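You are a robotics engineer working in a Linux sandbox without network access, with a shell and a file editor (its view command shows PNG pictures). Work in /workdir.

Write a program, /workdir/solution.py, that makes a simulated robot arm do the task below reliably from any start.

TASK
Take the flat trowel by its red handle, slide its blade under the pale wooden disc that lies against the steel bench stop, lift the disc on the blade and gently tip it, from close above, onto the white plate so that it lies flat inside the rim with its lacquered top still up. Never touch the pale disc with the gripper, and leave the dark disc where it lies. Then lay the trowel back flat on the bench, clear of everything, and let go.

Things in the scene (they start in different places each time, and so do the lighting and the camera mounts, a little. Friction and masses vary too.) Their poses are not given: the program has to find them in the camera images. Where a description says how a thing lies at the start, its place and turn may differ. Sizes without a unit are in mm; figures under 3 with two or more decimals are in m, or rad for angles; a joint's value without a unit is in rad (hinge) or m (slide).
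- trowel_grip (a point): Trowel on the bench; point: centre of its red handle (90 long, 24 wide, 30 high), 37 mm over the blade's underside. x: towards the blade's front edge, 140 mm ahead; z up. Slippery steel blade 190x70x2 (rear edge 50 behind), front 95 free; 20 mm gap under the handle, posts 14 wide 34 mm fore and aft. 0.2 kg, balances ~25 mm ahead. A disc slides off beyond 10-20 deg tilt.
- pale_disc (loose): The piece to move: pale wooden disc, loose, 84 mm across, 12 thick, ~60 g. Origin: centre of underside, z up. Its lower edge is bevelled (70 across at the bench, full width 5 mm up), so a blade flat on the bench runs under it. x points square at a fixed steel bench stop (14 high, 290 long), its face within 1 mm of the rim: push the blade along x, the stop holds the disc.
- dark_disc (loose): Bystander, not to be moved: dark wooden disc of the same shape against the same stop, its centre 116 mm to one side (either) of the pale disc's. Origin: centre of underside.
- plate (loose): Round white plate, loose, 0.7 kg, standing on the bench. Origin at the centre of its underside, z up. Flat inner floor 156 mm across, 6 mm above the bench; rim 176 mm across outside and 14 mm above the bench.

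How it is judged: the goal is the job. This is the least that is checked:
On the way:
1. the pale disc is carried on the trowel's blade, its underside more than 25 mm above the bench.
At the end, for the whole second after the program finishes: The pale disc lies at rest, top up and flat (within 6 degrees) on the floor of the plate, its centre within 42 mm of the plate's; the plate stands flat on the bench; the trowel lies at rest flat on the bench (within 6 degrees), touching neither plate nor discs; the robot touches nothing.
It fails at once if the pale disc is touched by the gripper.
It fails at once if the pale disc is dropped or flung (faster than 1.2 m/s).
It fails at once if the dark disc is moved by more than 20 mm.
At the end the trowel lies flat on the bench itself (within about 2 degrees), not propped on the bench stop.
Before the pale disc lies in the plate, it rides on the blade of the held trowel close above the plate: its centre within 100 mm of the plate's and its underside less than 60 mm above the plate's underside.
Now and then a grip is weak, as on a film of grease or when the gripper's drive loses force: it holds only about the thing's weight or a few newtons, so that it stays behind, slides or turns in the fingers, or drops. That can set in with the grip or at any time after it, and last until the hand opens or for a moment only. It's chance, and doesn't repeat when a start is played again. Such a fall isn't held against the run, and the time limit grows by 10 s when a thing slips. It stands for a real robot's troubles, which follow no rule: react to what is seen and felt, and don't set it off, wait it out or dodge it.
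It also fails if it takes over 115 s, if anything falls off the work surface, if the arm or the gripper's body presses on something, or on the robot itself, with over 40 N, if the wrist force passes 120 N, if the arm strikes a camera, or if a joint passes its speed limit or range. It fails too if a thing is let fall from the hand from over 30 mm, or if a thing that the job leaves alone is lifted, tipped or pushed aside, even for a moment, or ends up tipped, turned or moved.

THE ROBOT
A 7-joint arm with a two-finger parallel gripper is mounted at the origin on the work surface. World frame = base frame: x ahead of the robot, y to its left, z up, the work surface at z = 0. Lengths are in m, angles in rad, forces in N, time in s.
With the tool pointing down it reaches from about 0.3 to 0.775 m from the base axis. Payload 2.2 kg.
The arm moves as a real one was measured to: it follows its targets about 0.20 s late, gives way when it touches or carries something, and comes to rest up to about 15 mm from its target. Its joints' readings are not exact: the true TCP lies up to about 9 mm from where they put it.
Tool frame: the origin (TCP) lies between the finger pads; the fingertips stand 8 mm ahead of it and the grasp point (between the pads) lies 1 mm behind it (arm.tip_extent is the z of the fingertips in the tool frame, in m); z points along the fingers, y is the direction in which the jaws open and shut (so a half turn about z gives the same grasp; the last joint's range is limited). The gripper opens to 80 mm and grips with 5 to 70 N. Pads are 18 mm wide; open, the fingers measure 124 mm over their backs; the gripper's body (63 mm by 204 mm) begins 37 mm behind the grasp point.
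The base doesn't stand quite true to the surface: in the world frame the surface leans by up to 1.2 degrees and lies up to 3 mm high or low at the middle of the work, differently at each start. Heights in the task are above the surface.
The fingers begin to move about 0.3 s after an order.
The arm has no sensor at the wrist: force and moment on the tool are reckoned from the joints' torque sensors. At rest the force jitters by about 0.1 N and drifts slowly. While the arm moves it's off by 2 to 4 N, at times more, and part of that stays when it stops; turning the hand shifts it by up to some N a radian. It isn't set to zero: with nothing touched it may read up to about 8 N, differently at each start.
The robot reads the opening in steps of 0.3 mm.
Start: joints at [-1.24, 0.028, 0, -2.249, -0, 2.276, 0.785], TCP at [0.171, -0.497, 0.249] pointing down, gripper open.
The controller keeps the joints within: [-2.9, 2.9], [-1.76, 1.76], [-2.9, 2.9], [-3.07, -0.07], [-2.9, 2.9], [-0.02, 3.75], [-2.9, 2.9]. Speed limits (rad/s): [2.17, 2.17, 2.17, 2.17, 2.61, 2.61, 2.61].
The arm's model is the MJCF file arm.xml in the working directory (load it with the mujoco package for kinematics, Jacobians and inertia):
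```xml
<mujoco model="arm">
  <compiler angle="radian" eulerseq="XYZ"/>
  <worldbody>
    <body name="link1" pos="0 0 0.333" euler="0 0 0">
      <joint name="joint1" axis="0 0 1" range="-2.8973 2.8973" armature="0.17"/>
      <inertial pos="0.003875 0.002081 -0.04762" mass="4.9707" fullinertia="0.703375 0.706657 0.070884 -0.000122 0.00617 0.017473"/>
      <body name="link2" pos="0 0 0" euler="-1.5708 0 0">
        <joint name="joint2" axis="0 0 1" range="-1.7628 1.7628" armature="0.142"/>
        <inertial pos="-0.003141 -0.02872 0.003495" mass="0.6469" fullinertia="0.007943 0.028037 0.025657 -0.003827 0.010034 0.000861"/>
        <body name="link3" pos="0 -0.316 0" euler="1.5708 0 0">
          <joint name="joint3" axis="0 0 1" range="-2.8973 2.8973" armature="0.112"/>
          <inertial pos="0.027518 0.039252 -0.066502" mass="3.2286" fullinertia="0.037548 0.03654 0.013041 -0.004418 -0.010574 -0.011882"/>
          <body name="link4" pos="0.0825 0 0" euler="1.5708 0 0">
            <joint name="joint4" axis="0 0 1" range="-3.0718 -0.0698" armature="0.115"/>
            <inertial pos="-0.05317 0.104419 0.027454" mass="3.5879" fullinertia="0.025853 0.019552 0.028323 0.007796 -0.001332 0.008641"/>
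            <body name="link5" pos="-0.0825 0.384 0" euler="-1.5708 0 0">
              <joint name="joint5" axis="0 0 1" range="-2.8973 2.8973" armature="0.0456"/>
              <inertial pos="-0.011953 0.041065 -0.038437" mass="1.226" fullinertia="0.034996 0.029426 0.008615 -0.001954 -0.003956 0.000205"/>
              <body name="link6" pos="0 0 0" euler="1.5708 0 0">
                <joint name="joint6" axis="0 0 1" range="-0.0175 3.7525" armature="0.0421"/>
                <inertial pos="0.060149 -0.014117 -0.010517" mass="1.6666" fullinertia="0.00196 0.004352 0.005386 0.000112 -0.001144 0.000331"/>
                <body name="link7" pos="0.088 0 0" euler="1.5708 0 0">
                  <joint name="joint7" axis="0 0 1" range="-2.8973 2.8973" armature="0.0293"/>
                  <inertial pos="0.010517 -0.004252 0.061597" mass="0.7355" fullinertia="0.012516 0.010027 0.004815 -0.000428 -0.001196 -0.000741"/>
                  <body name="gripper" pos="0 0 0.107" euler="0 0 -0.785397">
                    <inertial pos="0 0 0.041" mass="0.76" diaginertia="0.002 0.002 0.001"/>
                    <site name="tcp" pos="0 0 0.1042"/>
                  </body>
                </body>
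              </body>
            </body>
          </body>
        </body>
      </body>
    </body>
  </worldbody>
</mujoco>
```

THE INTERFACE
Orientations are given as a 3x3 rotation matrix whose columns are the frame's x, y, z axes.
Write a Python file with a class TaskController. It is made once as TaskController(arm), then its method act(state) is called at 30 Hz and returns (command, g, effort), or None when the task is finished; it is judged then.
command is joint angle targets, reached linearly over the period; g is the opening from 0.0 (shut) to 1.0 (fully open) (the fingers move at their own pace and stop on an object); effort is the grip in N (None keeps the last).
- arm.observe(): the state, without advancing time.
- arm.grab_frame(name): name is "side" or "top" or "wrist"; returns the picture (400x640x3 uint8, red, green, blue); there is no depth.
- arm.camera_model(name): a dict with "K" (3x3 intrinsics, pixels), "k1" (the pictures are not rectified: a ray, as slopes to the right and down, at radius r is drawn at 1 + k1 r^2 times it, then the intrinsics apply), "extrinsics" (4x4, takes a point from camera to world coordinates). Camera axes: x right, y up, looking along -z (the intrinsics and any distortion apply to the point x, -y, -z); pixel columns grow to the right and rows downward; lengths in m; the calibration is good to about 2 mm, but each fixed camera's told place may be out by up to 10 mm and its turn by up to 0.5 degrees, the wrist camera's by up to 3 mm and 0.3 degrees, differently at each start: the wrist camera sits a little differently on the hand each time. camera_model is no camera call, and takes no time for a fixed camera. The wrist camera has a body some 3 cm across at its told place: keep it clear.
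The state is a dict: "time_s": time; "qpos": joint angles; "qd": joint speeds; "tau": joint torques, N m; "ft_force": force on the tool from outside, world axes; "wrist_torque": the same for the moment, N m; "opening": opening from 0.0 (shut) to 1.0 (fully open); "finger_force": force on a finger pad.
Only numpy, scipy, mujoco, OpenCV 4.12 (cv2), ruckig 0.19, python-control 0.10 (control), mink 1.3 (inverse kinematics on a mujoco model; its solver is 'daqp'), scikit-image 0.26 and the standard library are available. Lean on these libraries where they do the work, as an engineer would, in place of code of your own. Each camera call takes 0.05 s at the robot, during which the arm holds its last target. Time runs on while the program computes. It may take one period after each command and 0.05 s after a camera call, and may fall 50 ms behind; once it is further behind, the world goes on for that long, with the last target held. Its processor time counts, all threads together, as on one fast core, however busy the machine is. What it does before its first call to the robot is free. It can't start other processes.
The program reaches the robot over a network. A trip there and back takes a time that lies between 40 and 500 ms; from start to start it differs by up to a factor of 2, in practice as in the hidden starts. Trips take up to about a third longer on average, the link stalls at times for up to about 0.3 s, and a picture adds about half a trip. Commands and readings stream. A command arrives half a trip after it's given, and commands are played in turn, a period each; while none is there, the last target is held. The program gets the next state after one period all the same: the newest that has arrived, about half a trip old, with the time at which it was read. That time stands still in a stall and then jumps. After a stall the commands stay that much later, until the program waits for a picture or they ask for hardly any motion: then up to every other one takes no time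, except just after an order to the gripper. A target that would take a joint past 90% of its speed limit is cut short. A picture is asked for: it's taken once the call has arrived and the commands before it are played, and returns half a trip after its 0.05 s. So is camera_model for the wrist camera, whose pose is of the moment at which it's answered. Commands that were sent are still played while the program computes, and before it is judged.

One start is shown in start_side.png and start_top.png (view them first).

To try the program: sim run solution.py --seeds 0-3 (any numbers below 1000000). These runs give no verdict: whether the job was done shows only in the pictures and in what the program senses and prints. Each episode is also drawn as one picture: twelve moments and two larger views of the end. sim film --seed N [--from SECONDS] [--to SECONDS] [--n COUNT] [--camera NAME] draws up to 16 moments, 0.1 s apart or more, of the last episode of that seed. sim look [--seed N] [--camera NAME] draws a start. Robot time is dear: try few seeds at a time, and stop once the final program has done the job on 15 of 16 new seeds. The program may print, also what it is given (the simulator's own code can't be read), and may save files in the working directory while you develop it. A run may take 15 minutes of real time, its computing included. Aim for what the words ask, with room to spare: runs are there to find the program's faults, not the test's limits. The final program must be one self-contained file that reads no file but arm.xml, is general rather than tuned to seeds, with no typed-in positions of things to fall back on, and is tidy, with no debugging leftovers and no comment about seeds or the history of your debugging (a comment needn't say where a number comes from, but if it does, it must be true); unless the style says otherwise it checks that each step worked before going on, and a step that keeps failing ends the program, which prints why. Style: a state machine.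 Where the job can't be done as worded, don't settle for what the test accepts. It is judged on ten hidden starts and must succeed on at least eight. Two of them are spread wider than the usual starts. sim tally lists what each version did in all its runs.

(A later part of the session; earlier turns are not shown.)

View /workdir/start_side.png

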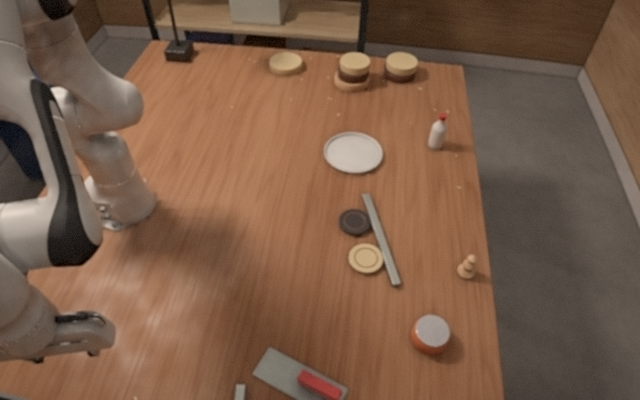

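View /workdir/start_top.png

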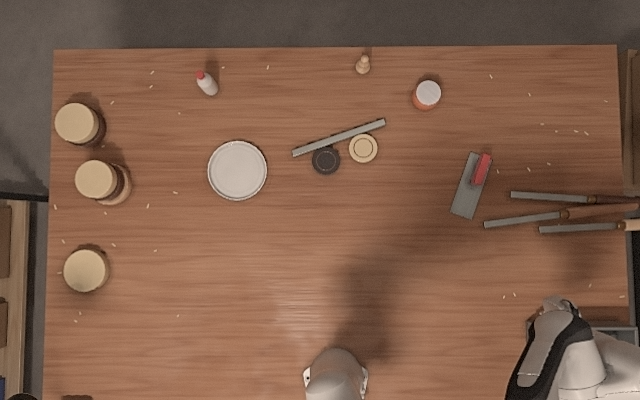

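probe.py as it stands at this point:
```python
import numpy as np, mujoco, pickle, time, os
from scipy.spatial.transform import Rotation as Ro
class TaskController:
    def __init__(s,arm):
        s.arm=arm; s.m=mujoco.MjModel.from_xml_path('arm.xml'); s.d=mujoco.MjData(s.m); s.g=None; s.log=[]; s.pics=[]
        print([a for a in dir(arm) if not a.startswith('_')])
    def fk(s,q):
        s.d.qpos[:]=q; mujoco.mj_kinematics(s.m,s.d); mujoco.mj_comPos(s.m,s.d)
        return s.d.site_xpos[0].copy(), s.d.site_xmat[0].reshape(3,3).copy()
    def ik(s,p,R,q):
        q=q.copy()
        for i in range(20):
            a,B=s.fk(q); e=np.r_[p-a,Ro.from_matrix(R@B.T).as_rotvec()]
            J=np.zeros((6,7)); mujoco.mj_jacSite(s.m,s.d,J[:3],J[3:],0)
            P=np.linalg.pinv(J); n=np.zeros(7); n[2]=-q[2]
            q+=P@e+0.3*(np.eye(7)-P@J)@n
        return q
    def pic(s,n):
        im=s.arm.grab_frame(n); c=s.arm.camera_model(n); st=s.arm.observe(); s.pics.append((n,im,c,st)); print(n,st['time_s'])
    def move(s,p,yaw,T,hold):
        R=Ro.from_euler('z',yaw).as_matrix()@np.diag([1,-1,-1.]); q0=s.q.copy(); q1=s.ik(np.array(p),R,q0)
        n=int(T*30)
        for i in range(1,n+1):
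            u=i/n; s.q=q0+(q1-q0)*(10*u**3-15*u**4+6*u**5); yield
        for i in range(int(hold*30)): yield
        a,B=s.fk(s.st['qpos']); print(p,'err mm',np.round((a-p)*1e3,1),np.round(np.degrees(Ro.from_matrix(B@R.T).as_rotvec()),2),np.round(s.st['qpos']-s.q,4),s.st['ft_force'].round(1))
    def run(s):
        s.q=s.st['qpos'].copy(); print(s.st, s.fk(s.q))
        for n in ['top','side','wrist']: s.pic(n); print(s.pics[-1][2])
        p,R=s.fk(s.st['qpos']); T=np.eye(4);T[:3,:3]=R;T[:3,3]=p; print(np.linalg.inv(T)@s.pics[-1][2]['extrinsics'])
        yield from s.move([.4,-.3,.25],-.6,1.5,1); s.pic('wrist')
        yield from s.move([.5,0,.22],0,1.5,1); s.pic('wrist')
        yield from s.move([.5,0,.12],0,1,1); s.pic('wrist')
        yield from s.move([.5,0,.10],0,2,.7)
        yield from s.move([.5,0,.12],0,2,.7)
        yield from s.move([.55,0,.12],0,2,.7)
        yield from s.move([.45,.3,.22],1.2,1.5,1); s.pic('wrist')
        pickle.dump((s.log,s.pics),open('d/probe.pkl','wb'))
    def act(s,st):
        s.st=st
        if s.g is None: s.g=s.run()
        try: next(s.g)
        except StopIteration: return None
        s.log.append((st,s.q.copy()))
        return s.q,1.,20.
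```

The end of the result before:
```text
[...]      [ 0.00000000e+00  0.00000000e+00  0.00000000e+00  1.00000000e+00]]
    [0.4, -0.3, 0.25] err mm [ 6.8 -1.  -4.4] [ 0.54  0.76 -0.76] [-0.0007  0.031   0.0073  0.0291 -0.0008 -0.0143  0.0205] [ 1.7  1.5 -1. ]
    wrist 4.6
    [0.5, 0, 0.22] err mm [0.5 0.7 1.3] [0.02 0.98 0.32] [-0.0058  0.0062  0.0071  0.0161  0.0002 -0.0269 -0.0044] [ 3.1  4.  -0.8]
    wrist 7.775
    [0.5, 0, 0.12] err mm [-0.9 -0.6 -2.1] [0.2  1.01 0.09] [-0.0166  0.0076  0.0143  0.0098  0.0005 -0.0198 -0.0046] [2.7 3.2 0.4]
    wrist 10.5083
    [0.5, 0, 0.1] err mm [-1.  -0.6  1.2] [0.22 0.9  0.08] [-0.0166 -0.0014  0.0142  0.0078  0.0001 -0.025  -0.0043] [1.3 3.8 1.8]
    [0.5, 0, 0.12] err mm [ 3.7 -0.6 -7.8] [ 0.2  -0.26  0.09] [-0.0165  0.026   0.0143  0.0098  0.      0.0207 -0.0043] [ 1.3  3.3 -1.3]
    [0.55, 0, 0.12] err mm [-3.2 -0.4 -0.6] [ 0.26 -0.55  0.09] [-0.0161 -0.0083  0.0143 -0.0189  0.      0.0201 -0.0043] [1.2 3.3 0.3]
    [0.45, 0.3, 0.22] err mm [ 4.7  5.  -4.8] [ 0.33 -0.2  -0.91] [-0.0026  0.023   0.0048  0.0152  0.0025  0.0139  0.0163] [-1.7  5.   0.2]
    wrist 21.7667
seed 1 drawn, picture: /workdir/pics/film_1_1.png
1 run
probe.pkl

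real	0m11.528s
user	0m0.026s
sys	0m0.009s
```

```bash
cd /workdir; cat > an.py <<'E'
import pickle,numpy as np,cv2
log,pics=pickle.load(open('d/probe.pkl','rb'))
w=[p[1][...,::-1] for p in pics if p[0]=='wrist'][1:]
cv2.imwrite('m.png',np.vstack([np.hstack(w[:2]),np.hstack(w[2:])]))
try:
  import matplotlib; matplotlib.use('Agg'); import matplotlib.pyplot as plt
  t=np.array([l[0]['time_s'] for l in log]); q=np.array([l[0]['qpos'] for l in log]); c=np.array([l[1] for l in log]); f=np.array([l[0]['ft_force'] for l in log])
  fig,a=plt.subplots(4,2,figsize=(18,12)); a=a.ravel()
  for j in range(7): a[j].plot(t,q[:,j]);a[j].plot(t,c[:,j])
  a[7].plot(t,f); plt.tight_layout(); plt.savefig('p.png')
except Exception as e: print(e)
E
python an.py
```

View /workdir/m.png

View /workdir/pics/film_1_1.png

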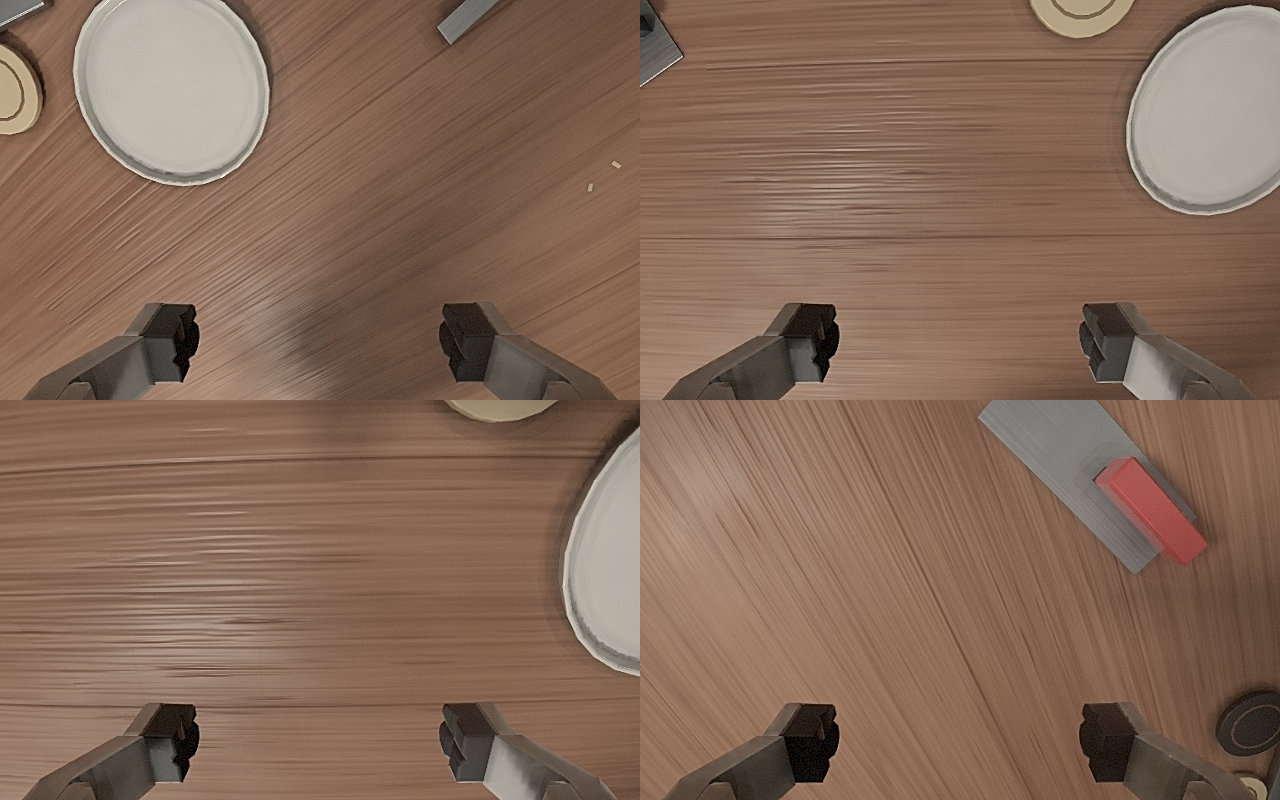

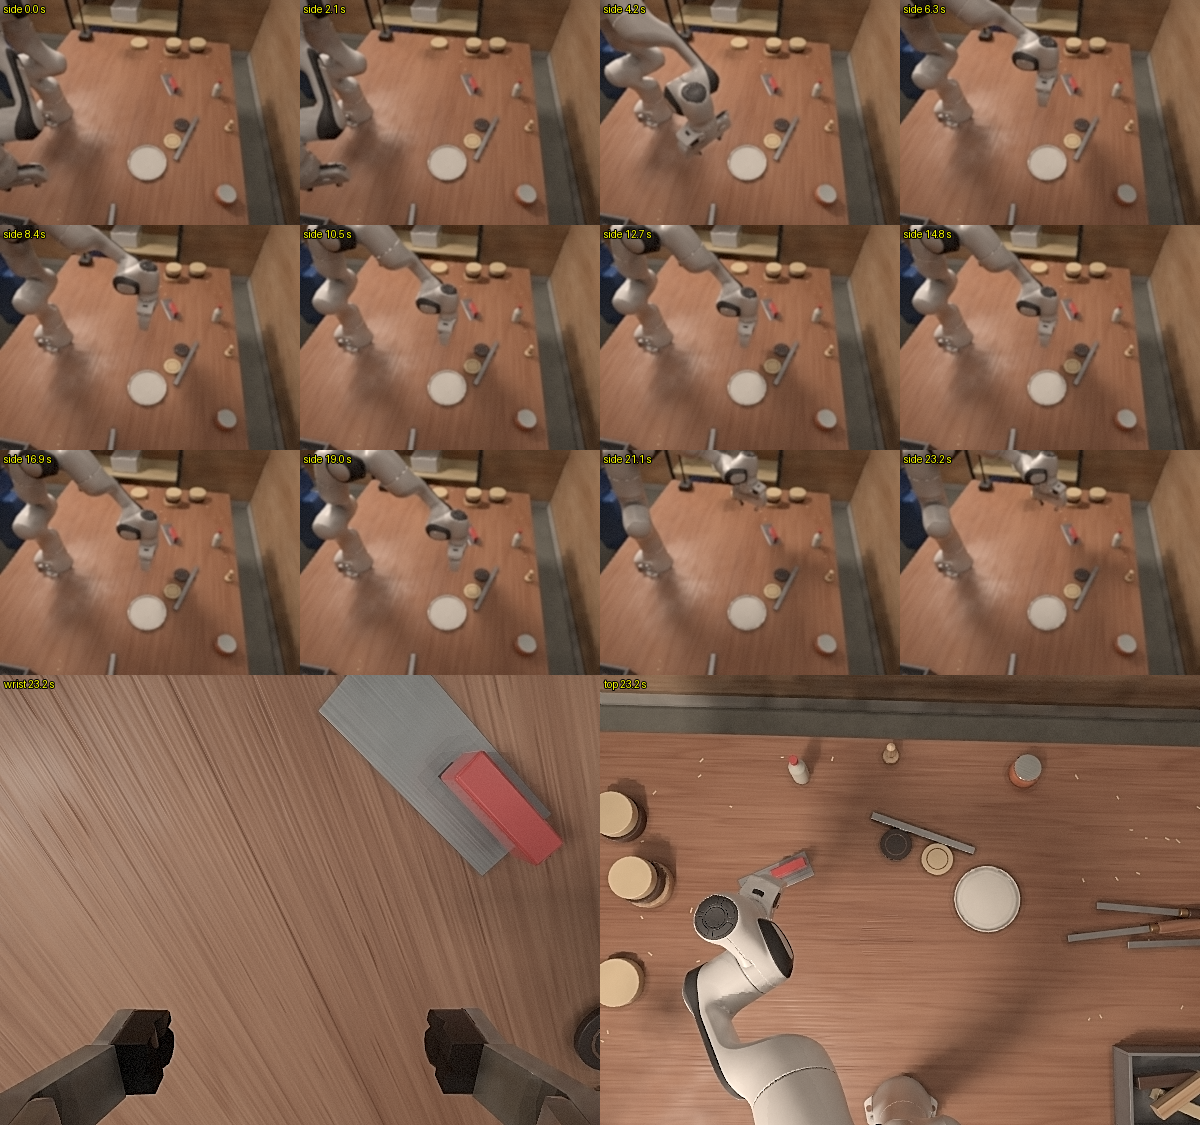

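View /workdir/p.png

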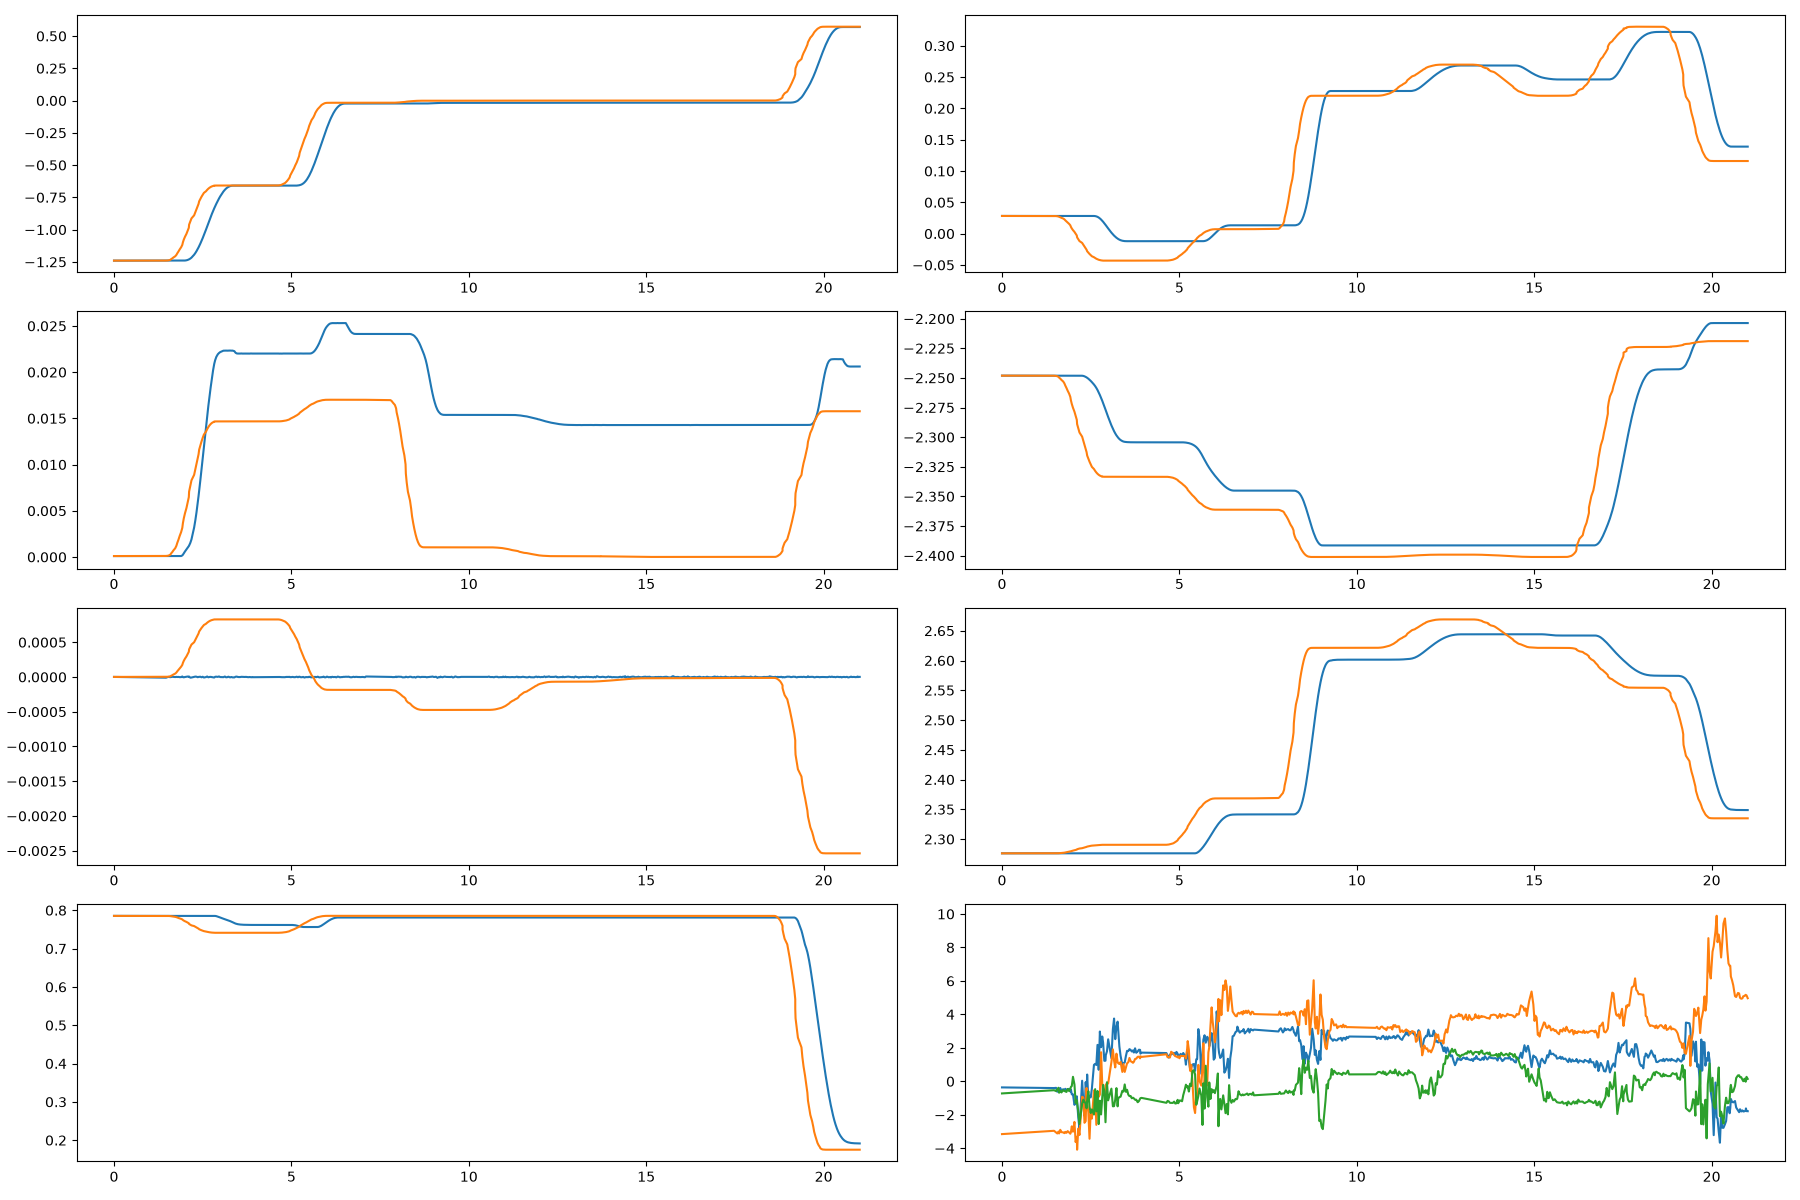

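```bash
cd /workdir; mkdir -p tops; i=1; for s in 1 2 3 4 5 6; do cp pics/look_$s.png tops/$s.png; done; for s in 7 8 9 10 11 12; do cp pics/look_$((s+2)).png tops/$s.png; done; cp start_top.png tops/0.png
time for s in $(seq 13 60); do f=$(sim look --seed $s --camera top | awk '{print $2}'); cp $f tops/$s.png; done
python -c "
import cv2,numpy as np
im=[cv2.putText(cv2.imread(f'tops/{i}.png')[50:310,130:530].copy(),str(i),(5,250),0,.7,(255,255,255),2) for i in range(13,61)]
for k in (0,1): cv2.imwrite(f'm{k}.png',np.vstack([np.hstack(im[i:i+4]) for i in range(24*k,24*k+24,4)]))"
```

```bash
cd /workdir; cat > an2.py <<'E'
import pickle,numpy as np,mujoco
import matplotlib; matplotlib.use('Agg'); import matplotlib.pyplot as plt
np.set_printoptions(precision=4,suppress=True)
log,pics=pickle.load(open('d/probe.pkl','rb'))
m=mujoco.MjModel.from_xml_path('arm.xml'); d=mujoco.MjData(m)
def fk(q):
    d.qpos[:]=q; mujoco.mj_forward(m,d); T=np.eye(4); T[:3,:3]=d.site_xmat[0].reshape(3,3); T[:3,3]=d.site_xpos[0]
    J=np.zeros((6,7)); mujoco.mj_jacSite(m,d,J[:3],J[3:],0); return T,J
for n,im,c,st in pics:
    if n=='wrist': print((np.linalg.inv(fk(st['qpos'])[0])@c['extrinsics'])[:3,3])
Kq=np.diag([40,30,50,25,35,25,10.]);Kx=np.diag([750,750,750,15,15,15.])
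t=np.array([l[0]['time_s'] for l in log]); q=np.array([l[0]['qpos'] for l in log]); c=np.array([l[1] for l in log]); qd=np.array([l[0]['qd'] for l in log])
fig,a=plt.subplots(4,2,figsize=(18,12)); a=a.ravel()
D=8
tau=[];
for i in range(len(t)):
    T,J=fk(q[i]); tau.append((Kq+J.T@Kx@J)@(c[max(i-D,0)]-q[i])-(np.diag([4,6,5,5,3,2,1.])+J.T@np.diag([37,37,37,2,2,2.])@J)@qd[i])
tau=np.array(tau)
for j in range(7): a[j].plot(tau[:,j]); a[j].plot(np.clip(qd[:,j]*30,-1,1)); a[j].set_ylim(-3,3); a[j].grid()
a[7].plot([l[0]['wrist_torque'] for l in log])
plt.tight_layout(); plt.savefig('p.png'); print(np.diff(t)[:60])
E
python an2.py
```

```text

real	0m57.653s
user	0m1.255s
sys	0m0.361s
```

```text
[ 0.0758 -0.0009 -0.0861]
[ 0.0758 -0.0009 -0.0861]
[ 0.0758 -0.0009 -0.0861]
[ 0.0758 -0.0009 -0.0861]
[ 0.0758 -0.0009 -0.0861]
[1.4667 0.0583 0.0333 0.0334 0.0166 0.0334 0.0333 0.05   0.0333 0.025
 0.0334 0.0333 0.0417 0.0333 0.0167 0.025  0.0333 0.0417 0.0333 0.0333
 0.0084 0.0333 0.0333 0.075  0.0334 0.0333 0.0333 0.025  0.0167 0.0333
 0.0334 0.0333 0.0333 0.0584 0.0333 0.0333 0.0334 0.0333 0.0333 0.0334
 0.0333 0.     0.025  0.0333 0.0334 0.0083 0.0333 0.0334 0.0916 0.0417
 0.0333 0.0334 0.0333 0.0333 0.0167 0.0333 0.0334 0.05   0.0333 0.0333]
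```

View /workdir/m0.png

View /workdir/m1.png

View /workdir/p.png

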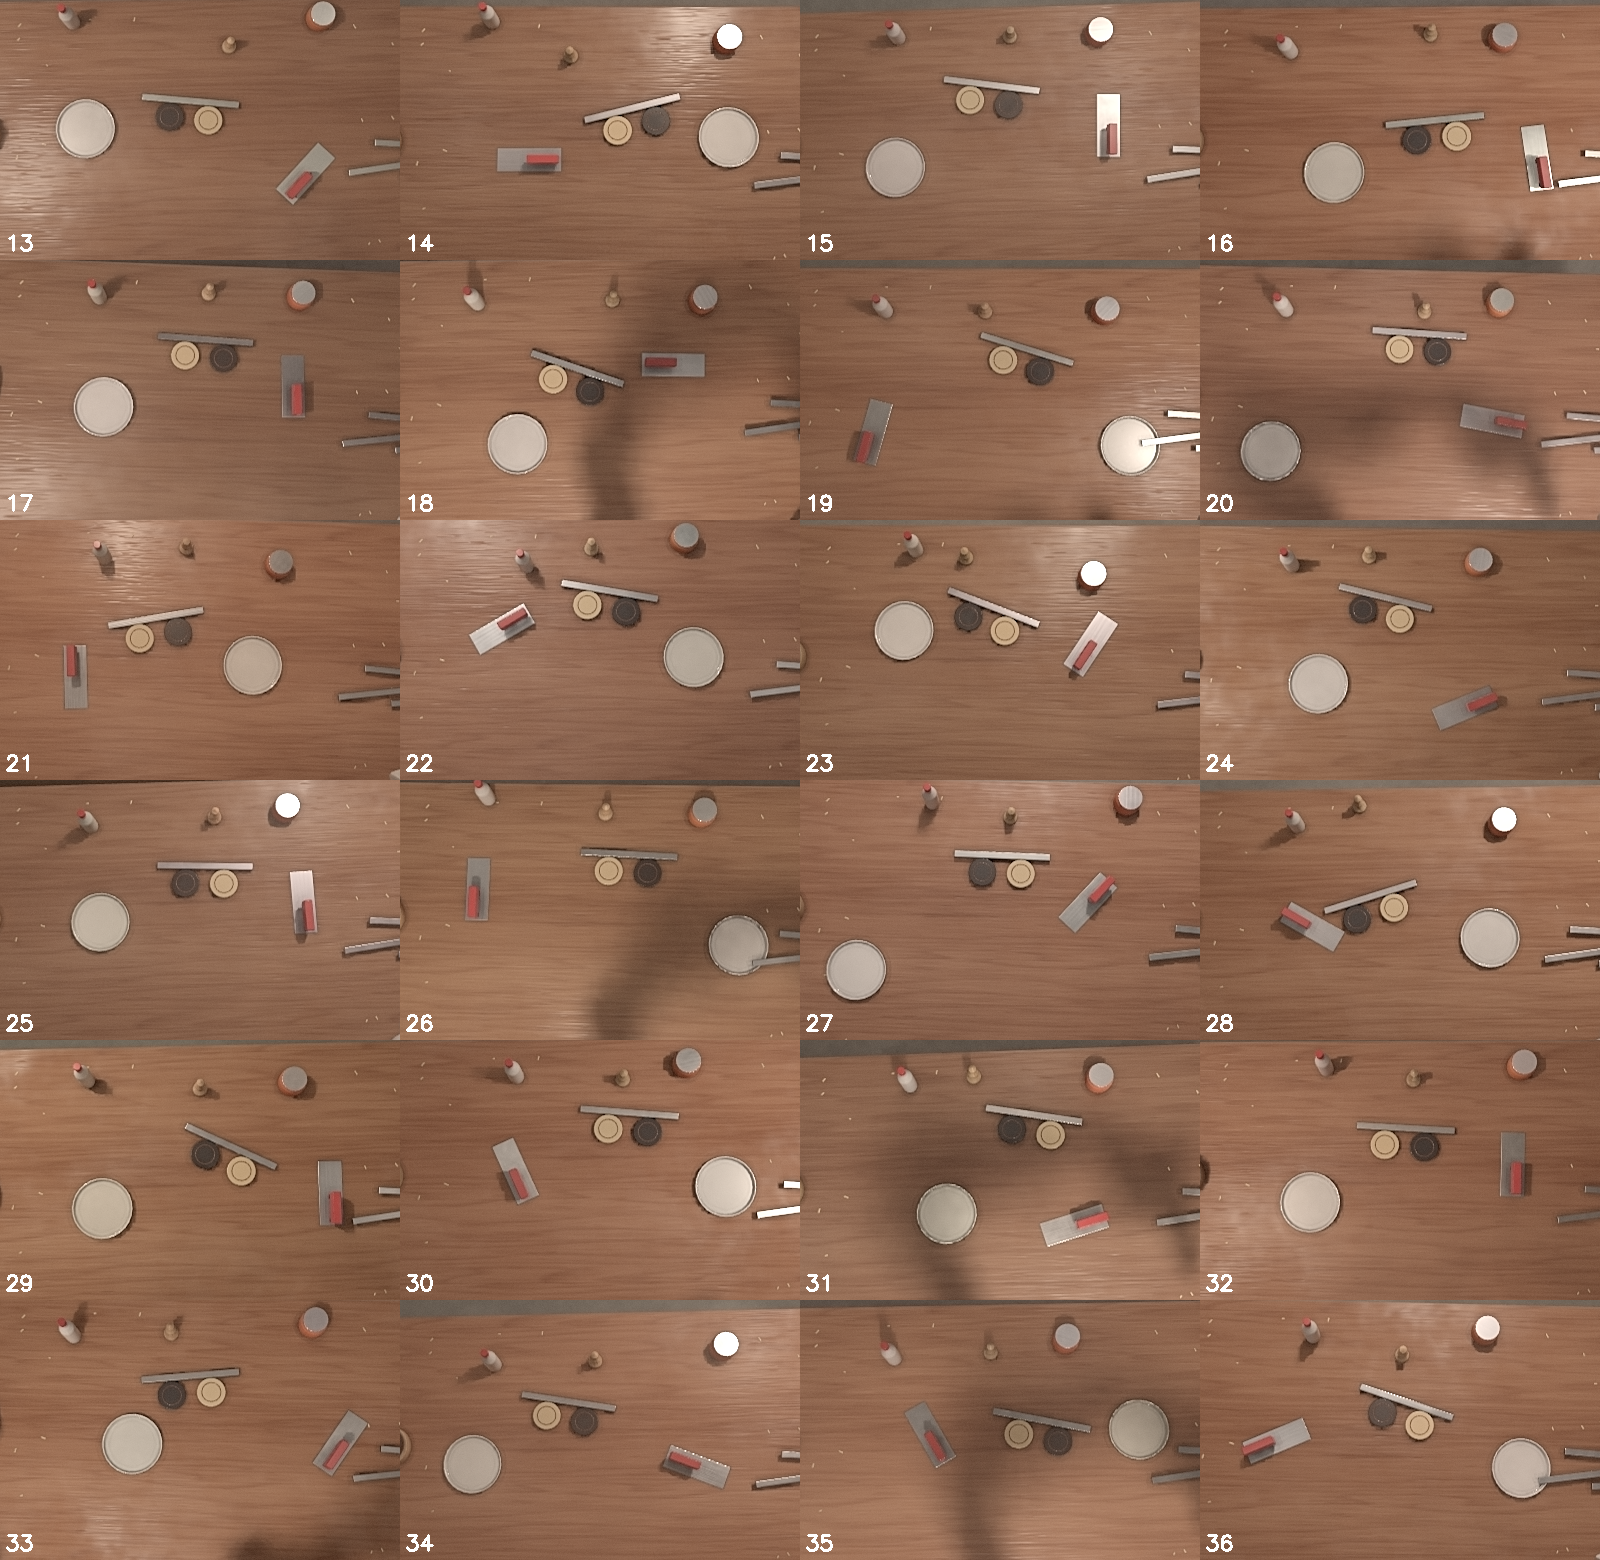

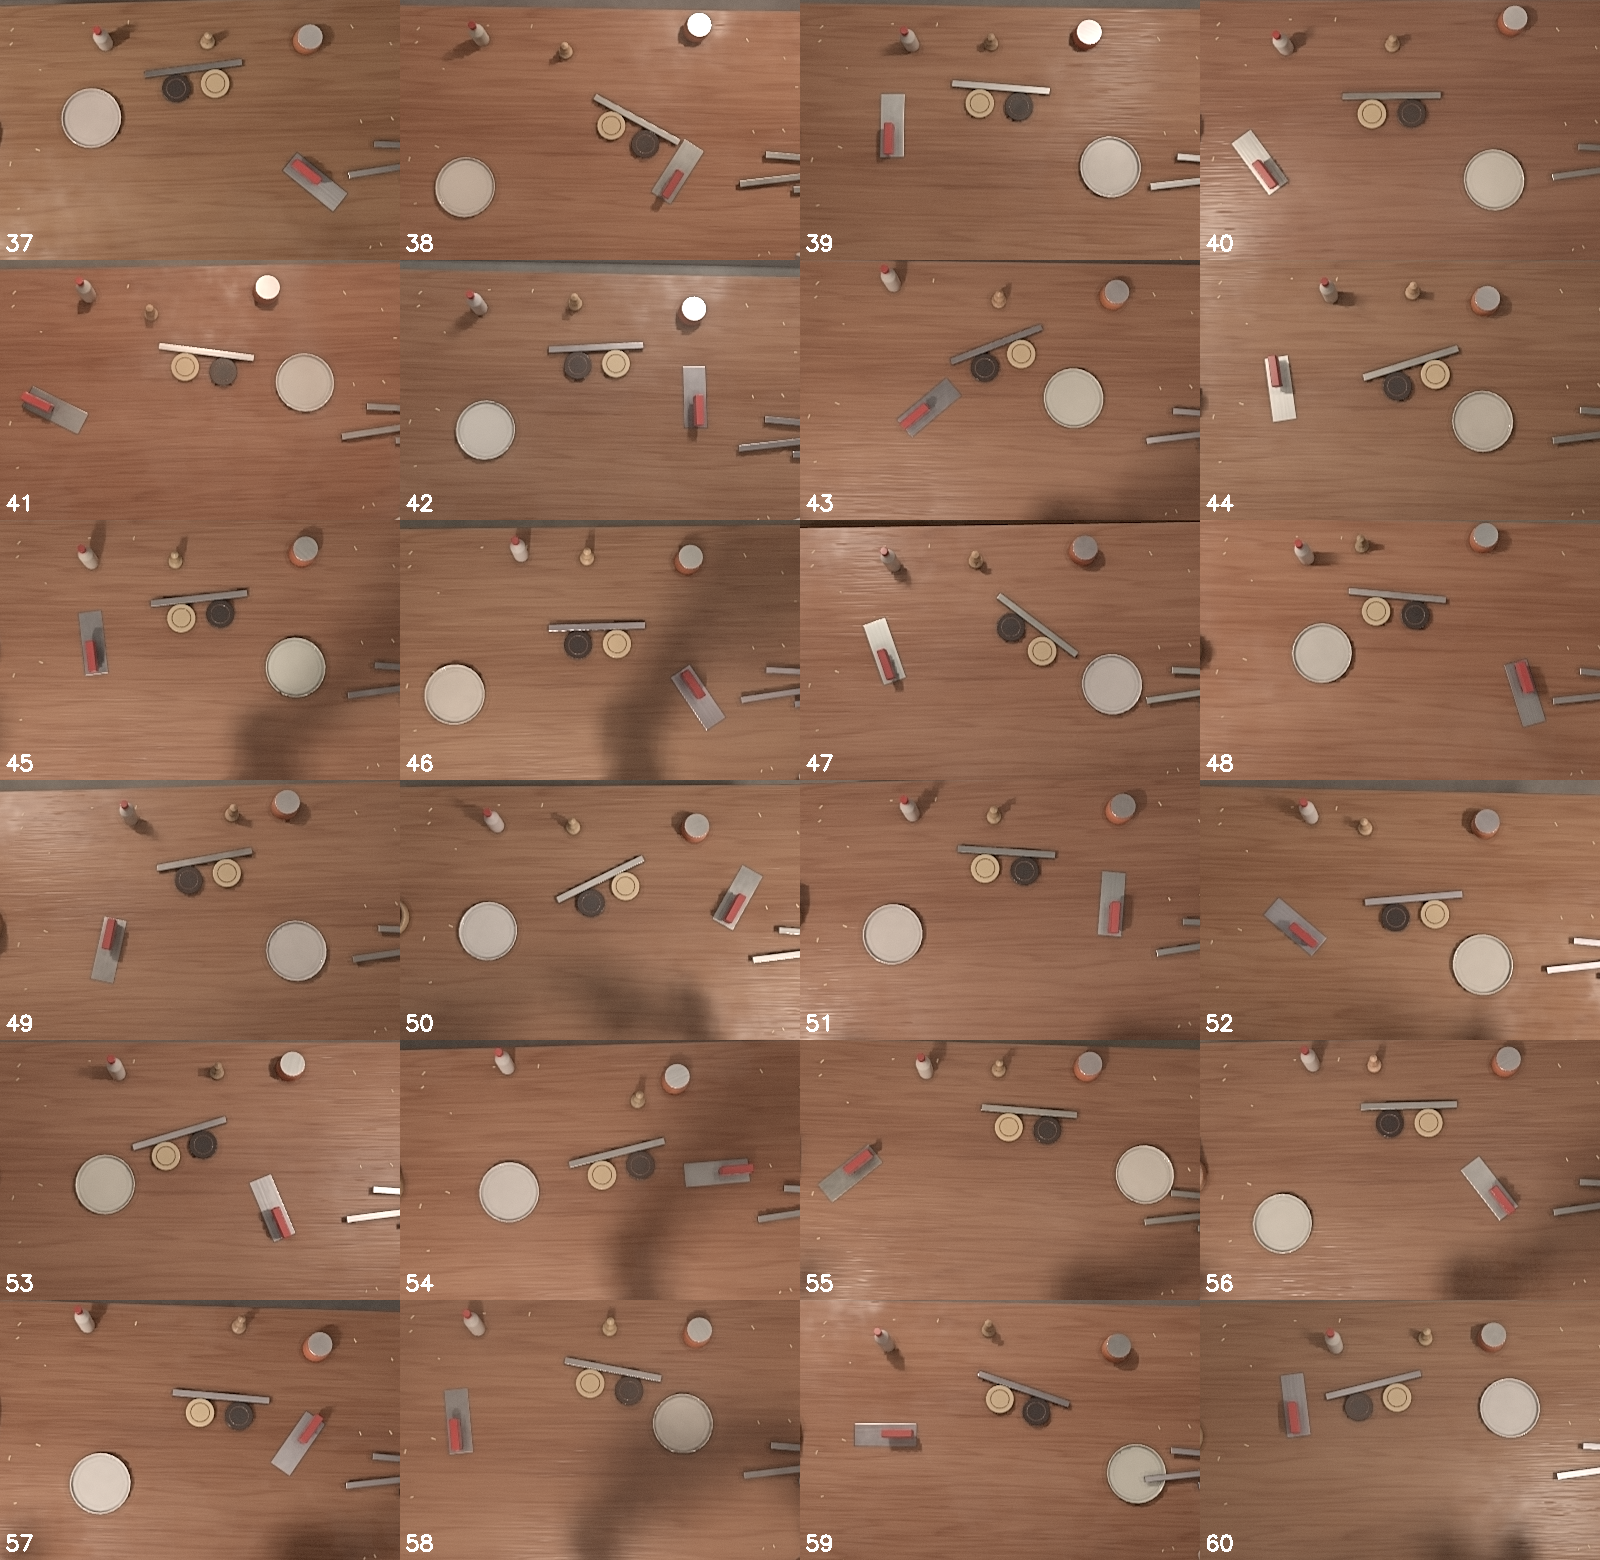

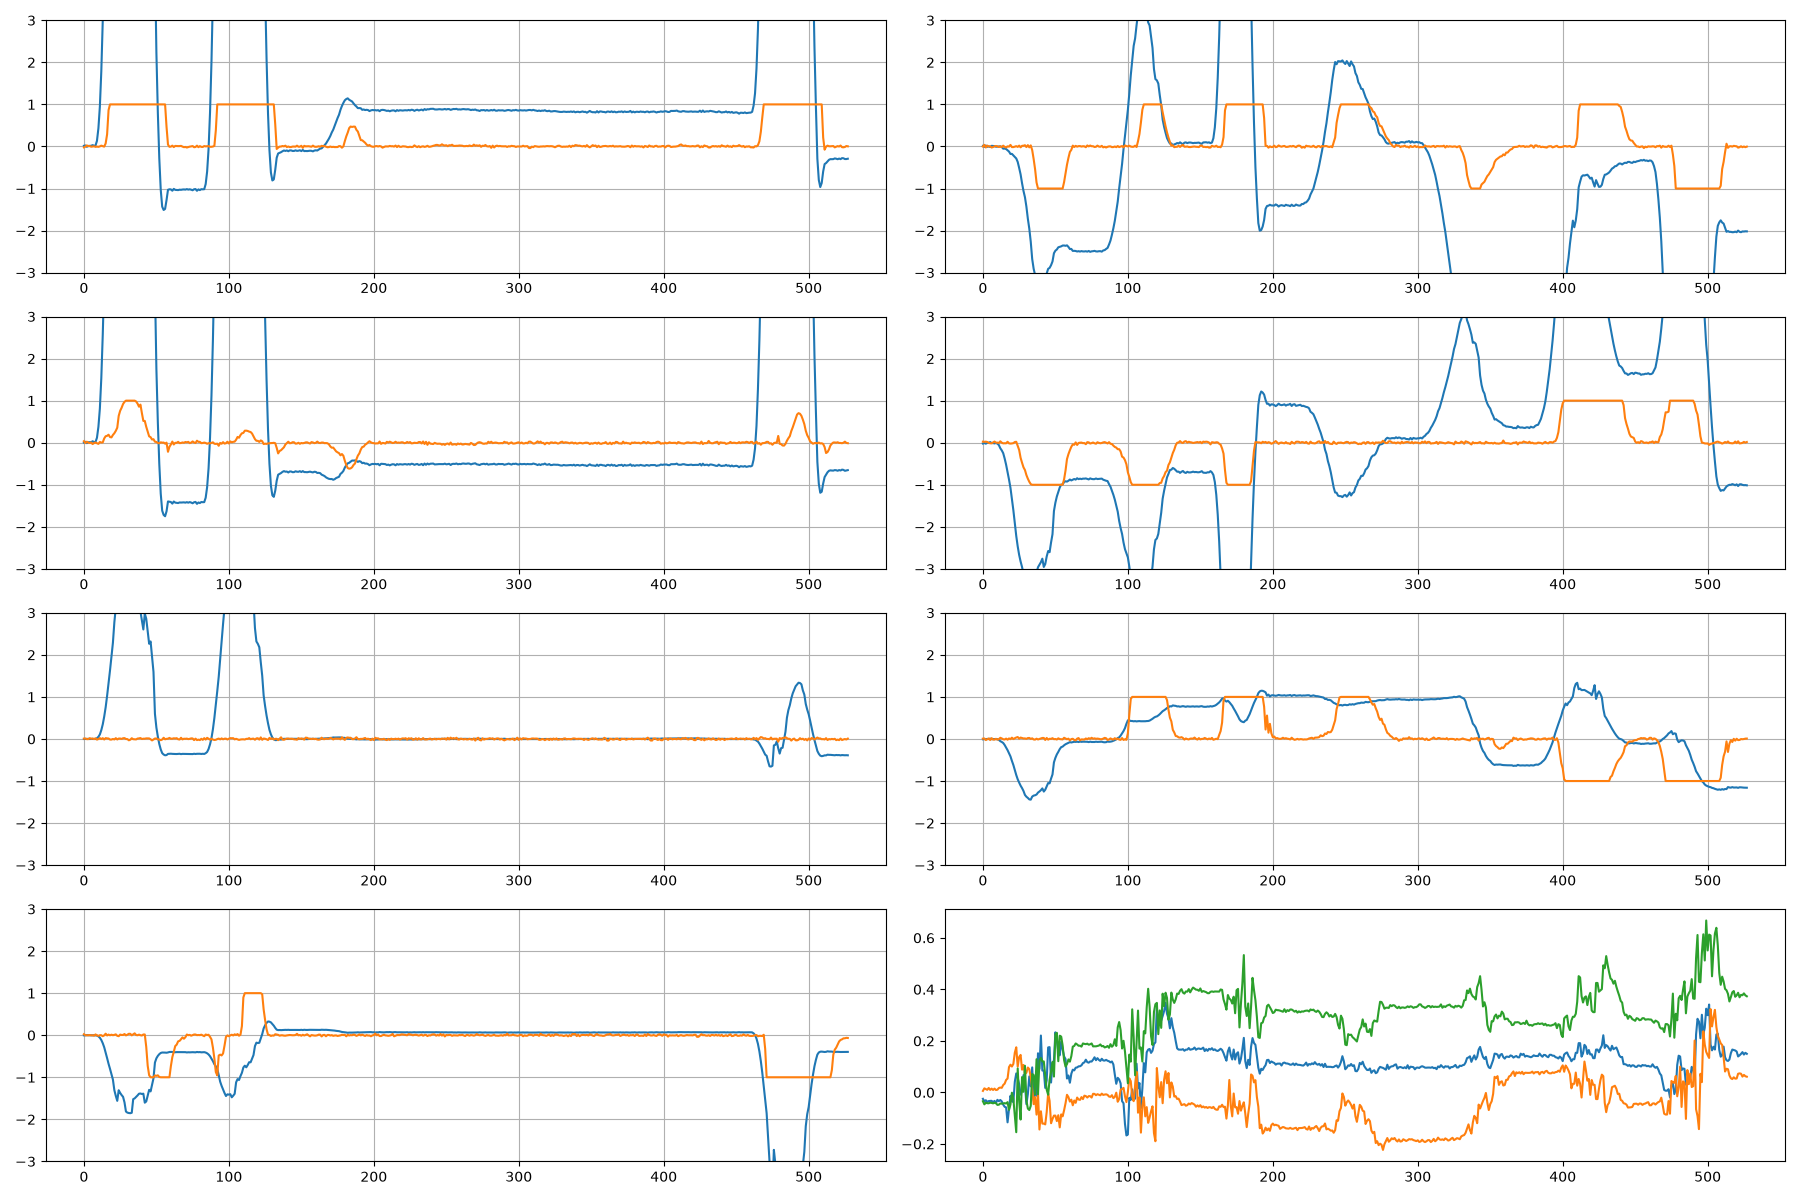

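```bash
cd /workdir; cat > fit.py <<'E'
import pickle,numpy as np,mujoco,sys
from scipy.optimize import least_squares
from multiprocessing import Pool
np.set_printoptions(precision=3,suppress=True,linewidth=150)
log,pics=pickle.load(open('d/probe.pkl','rb'))
t=np.array([l[0]['time_s'] for l in log]); q=np.array([l[0]['qpos'] for l in log]); c=np.array([l[1] for l in log])
t[0]=t[1]-.033
br=[0]+list(np.where(np.diff(t)>.4)[0]+1)+[len(t)]
tc=t.copy()
for a,b in zip(br[:-1],br[1:]): k=np.arange(b-a)/30; tc[a:b]=k+np.median(t[a:b]-k)
m=mujoco.MjModel.from_xml_path('arm.xml'); m.opt.gravity[:]=0; m.opt.timestep=.004; m.opt.noslip_iterations=3; m.dof_solimp[:,:2]=.999; m.dof_solref[:,0]=.008
Kq=np.array([40,30,50,25,35,25,10.]);Dq=np.array([4,6,5,5,3,2,1.])
def sim(x):
    d=mujoco.MjData(m); d.qpos[:]=q[0]; m.dof_frictionloss[:]=np.abs(x[:7]); m.dof_damping[:]=Dq*x[19]
    ts=np.arange(tc[0],t[-1]+.01,.004); C=np.array([np.interp(ts,tc+x[14],c[:,j]) for j in range(7)]).T; J=np.zeros((6,7)); out=[]
    kx=np.r_[[750*x[16]]*3,[15*x[17]]*3]; dx=np.r_[[37]*3,[2]*3]*x[18]
    for cc in C:
        mujoco.mj_step1(m,d); mujoco.mj_jacSite(m,d,J[:3],J[3:],0); e=cc-d.qpos
        d.qfrc_applied[:]=Kq*x[15]*e+J.T@(kx*(J@e)-dx*(J@d.qvel))+x[7:14]; mujoco.mj_step2(m,d); out.append(d.qpos.copy())
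    out=np.array(out); return np.array([np.interp(t,ts,out[:,j]) for j in range(7)]).T
x0=np.r_[.8,1.2,.6,1,.8,.6,.3,np.zeros(7),.3,1,1,1,1,1]
w=1/(1+10*np.abs(np.array([l[0]['qd'] for l in log])).max(1))[:,None]
def res(x): return np.r_[((sim(x)-q)*w).ravel()*100,(x-x0)*.7]
def jac(x):
    r=P.map(res,[x]+[x+.02*e for e in np.eye(len(x))]); return (np.array(r[1:])-r[0]).T/.02
P=Pool(4)
r=least_squares(res,x0,jac,max_nfev=20); print(r.x); print(((sim(r.x)-q)*w).std(0)*1e3, ((sim(x0)-q)*w).std(0)*1e3)
E
time python fit.py
python -c "
import pickle,cv2,numpy as np
log,pics=pickle.load(open('d/probe.pkl','rb'))
a=cv2.resize(pics[-1][1][0:200,320:600,::-1],None,fx=3,fy=3,interpolation=cv2.INTER_CUBIC); b=cv2.resize(pics[3][1][0:200,0:280,::-1],None,fx=3,fy=3,interpolation=cv2.INTER_CUBIC)
cv2.imwrite('m.png',np.hstack([a,b]))"
```

View /workdir/m.png

```text
[ 0.798  1.094  0.655  0.807  0.8    0.753  0.387 -0.075  0.97   0.114 -0.098 -0.001 -0.157  0.006  0.392  1.196  0.441  0.748  0.831  1.429]
[0.863 0.532 0.254 0.239 0.004 0.982 0.48 ] [5.083 5.342 0.846 3.608 1.438 4.978 7.827]

real	0m6.014s
user	0m18.286s
sys	0m0.096s
```

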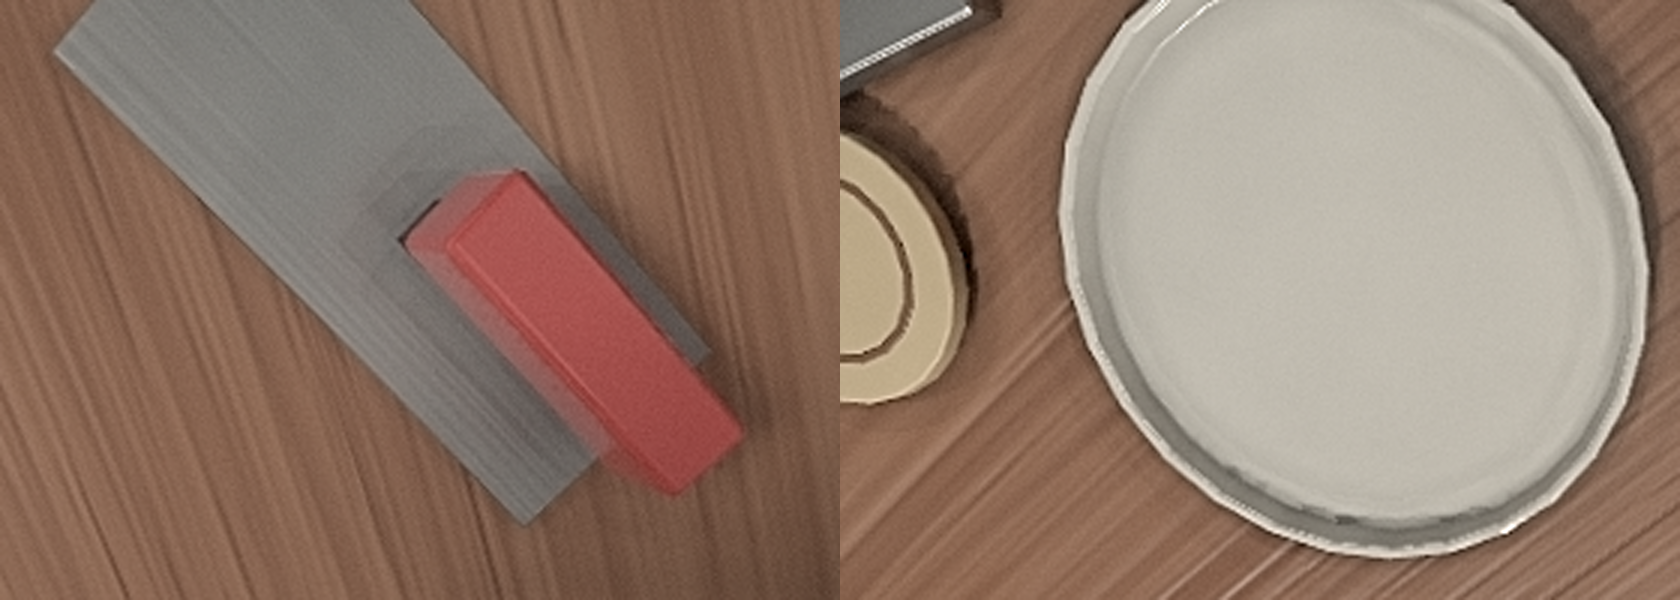

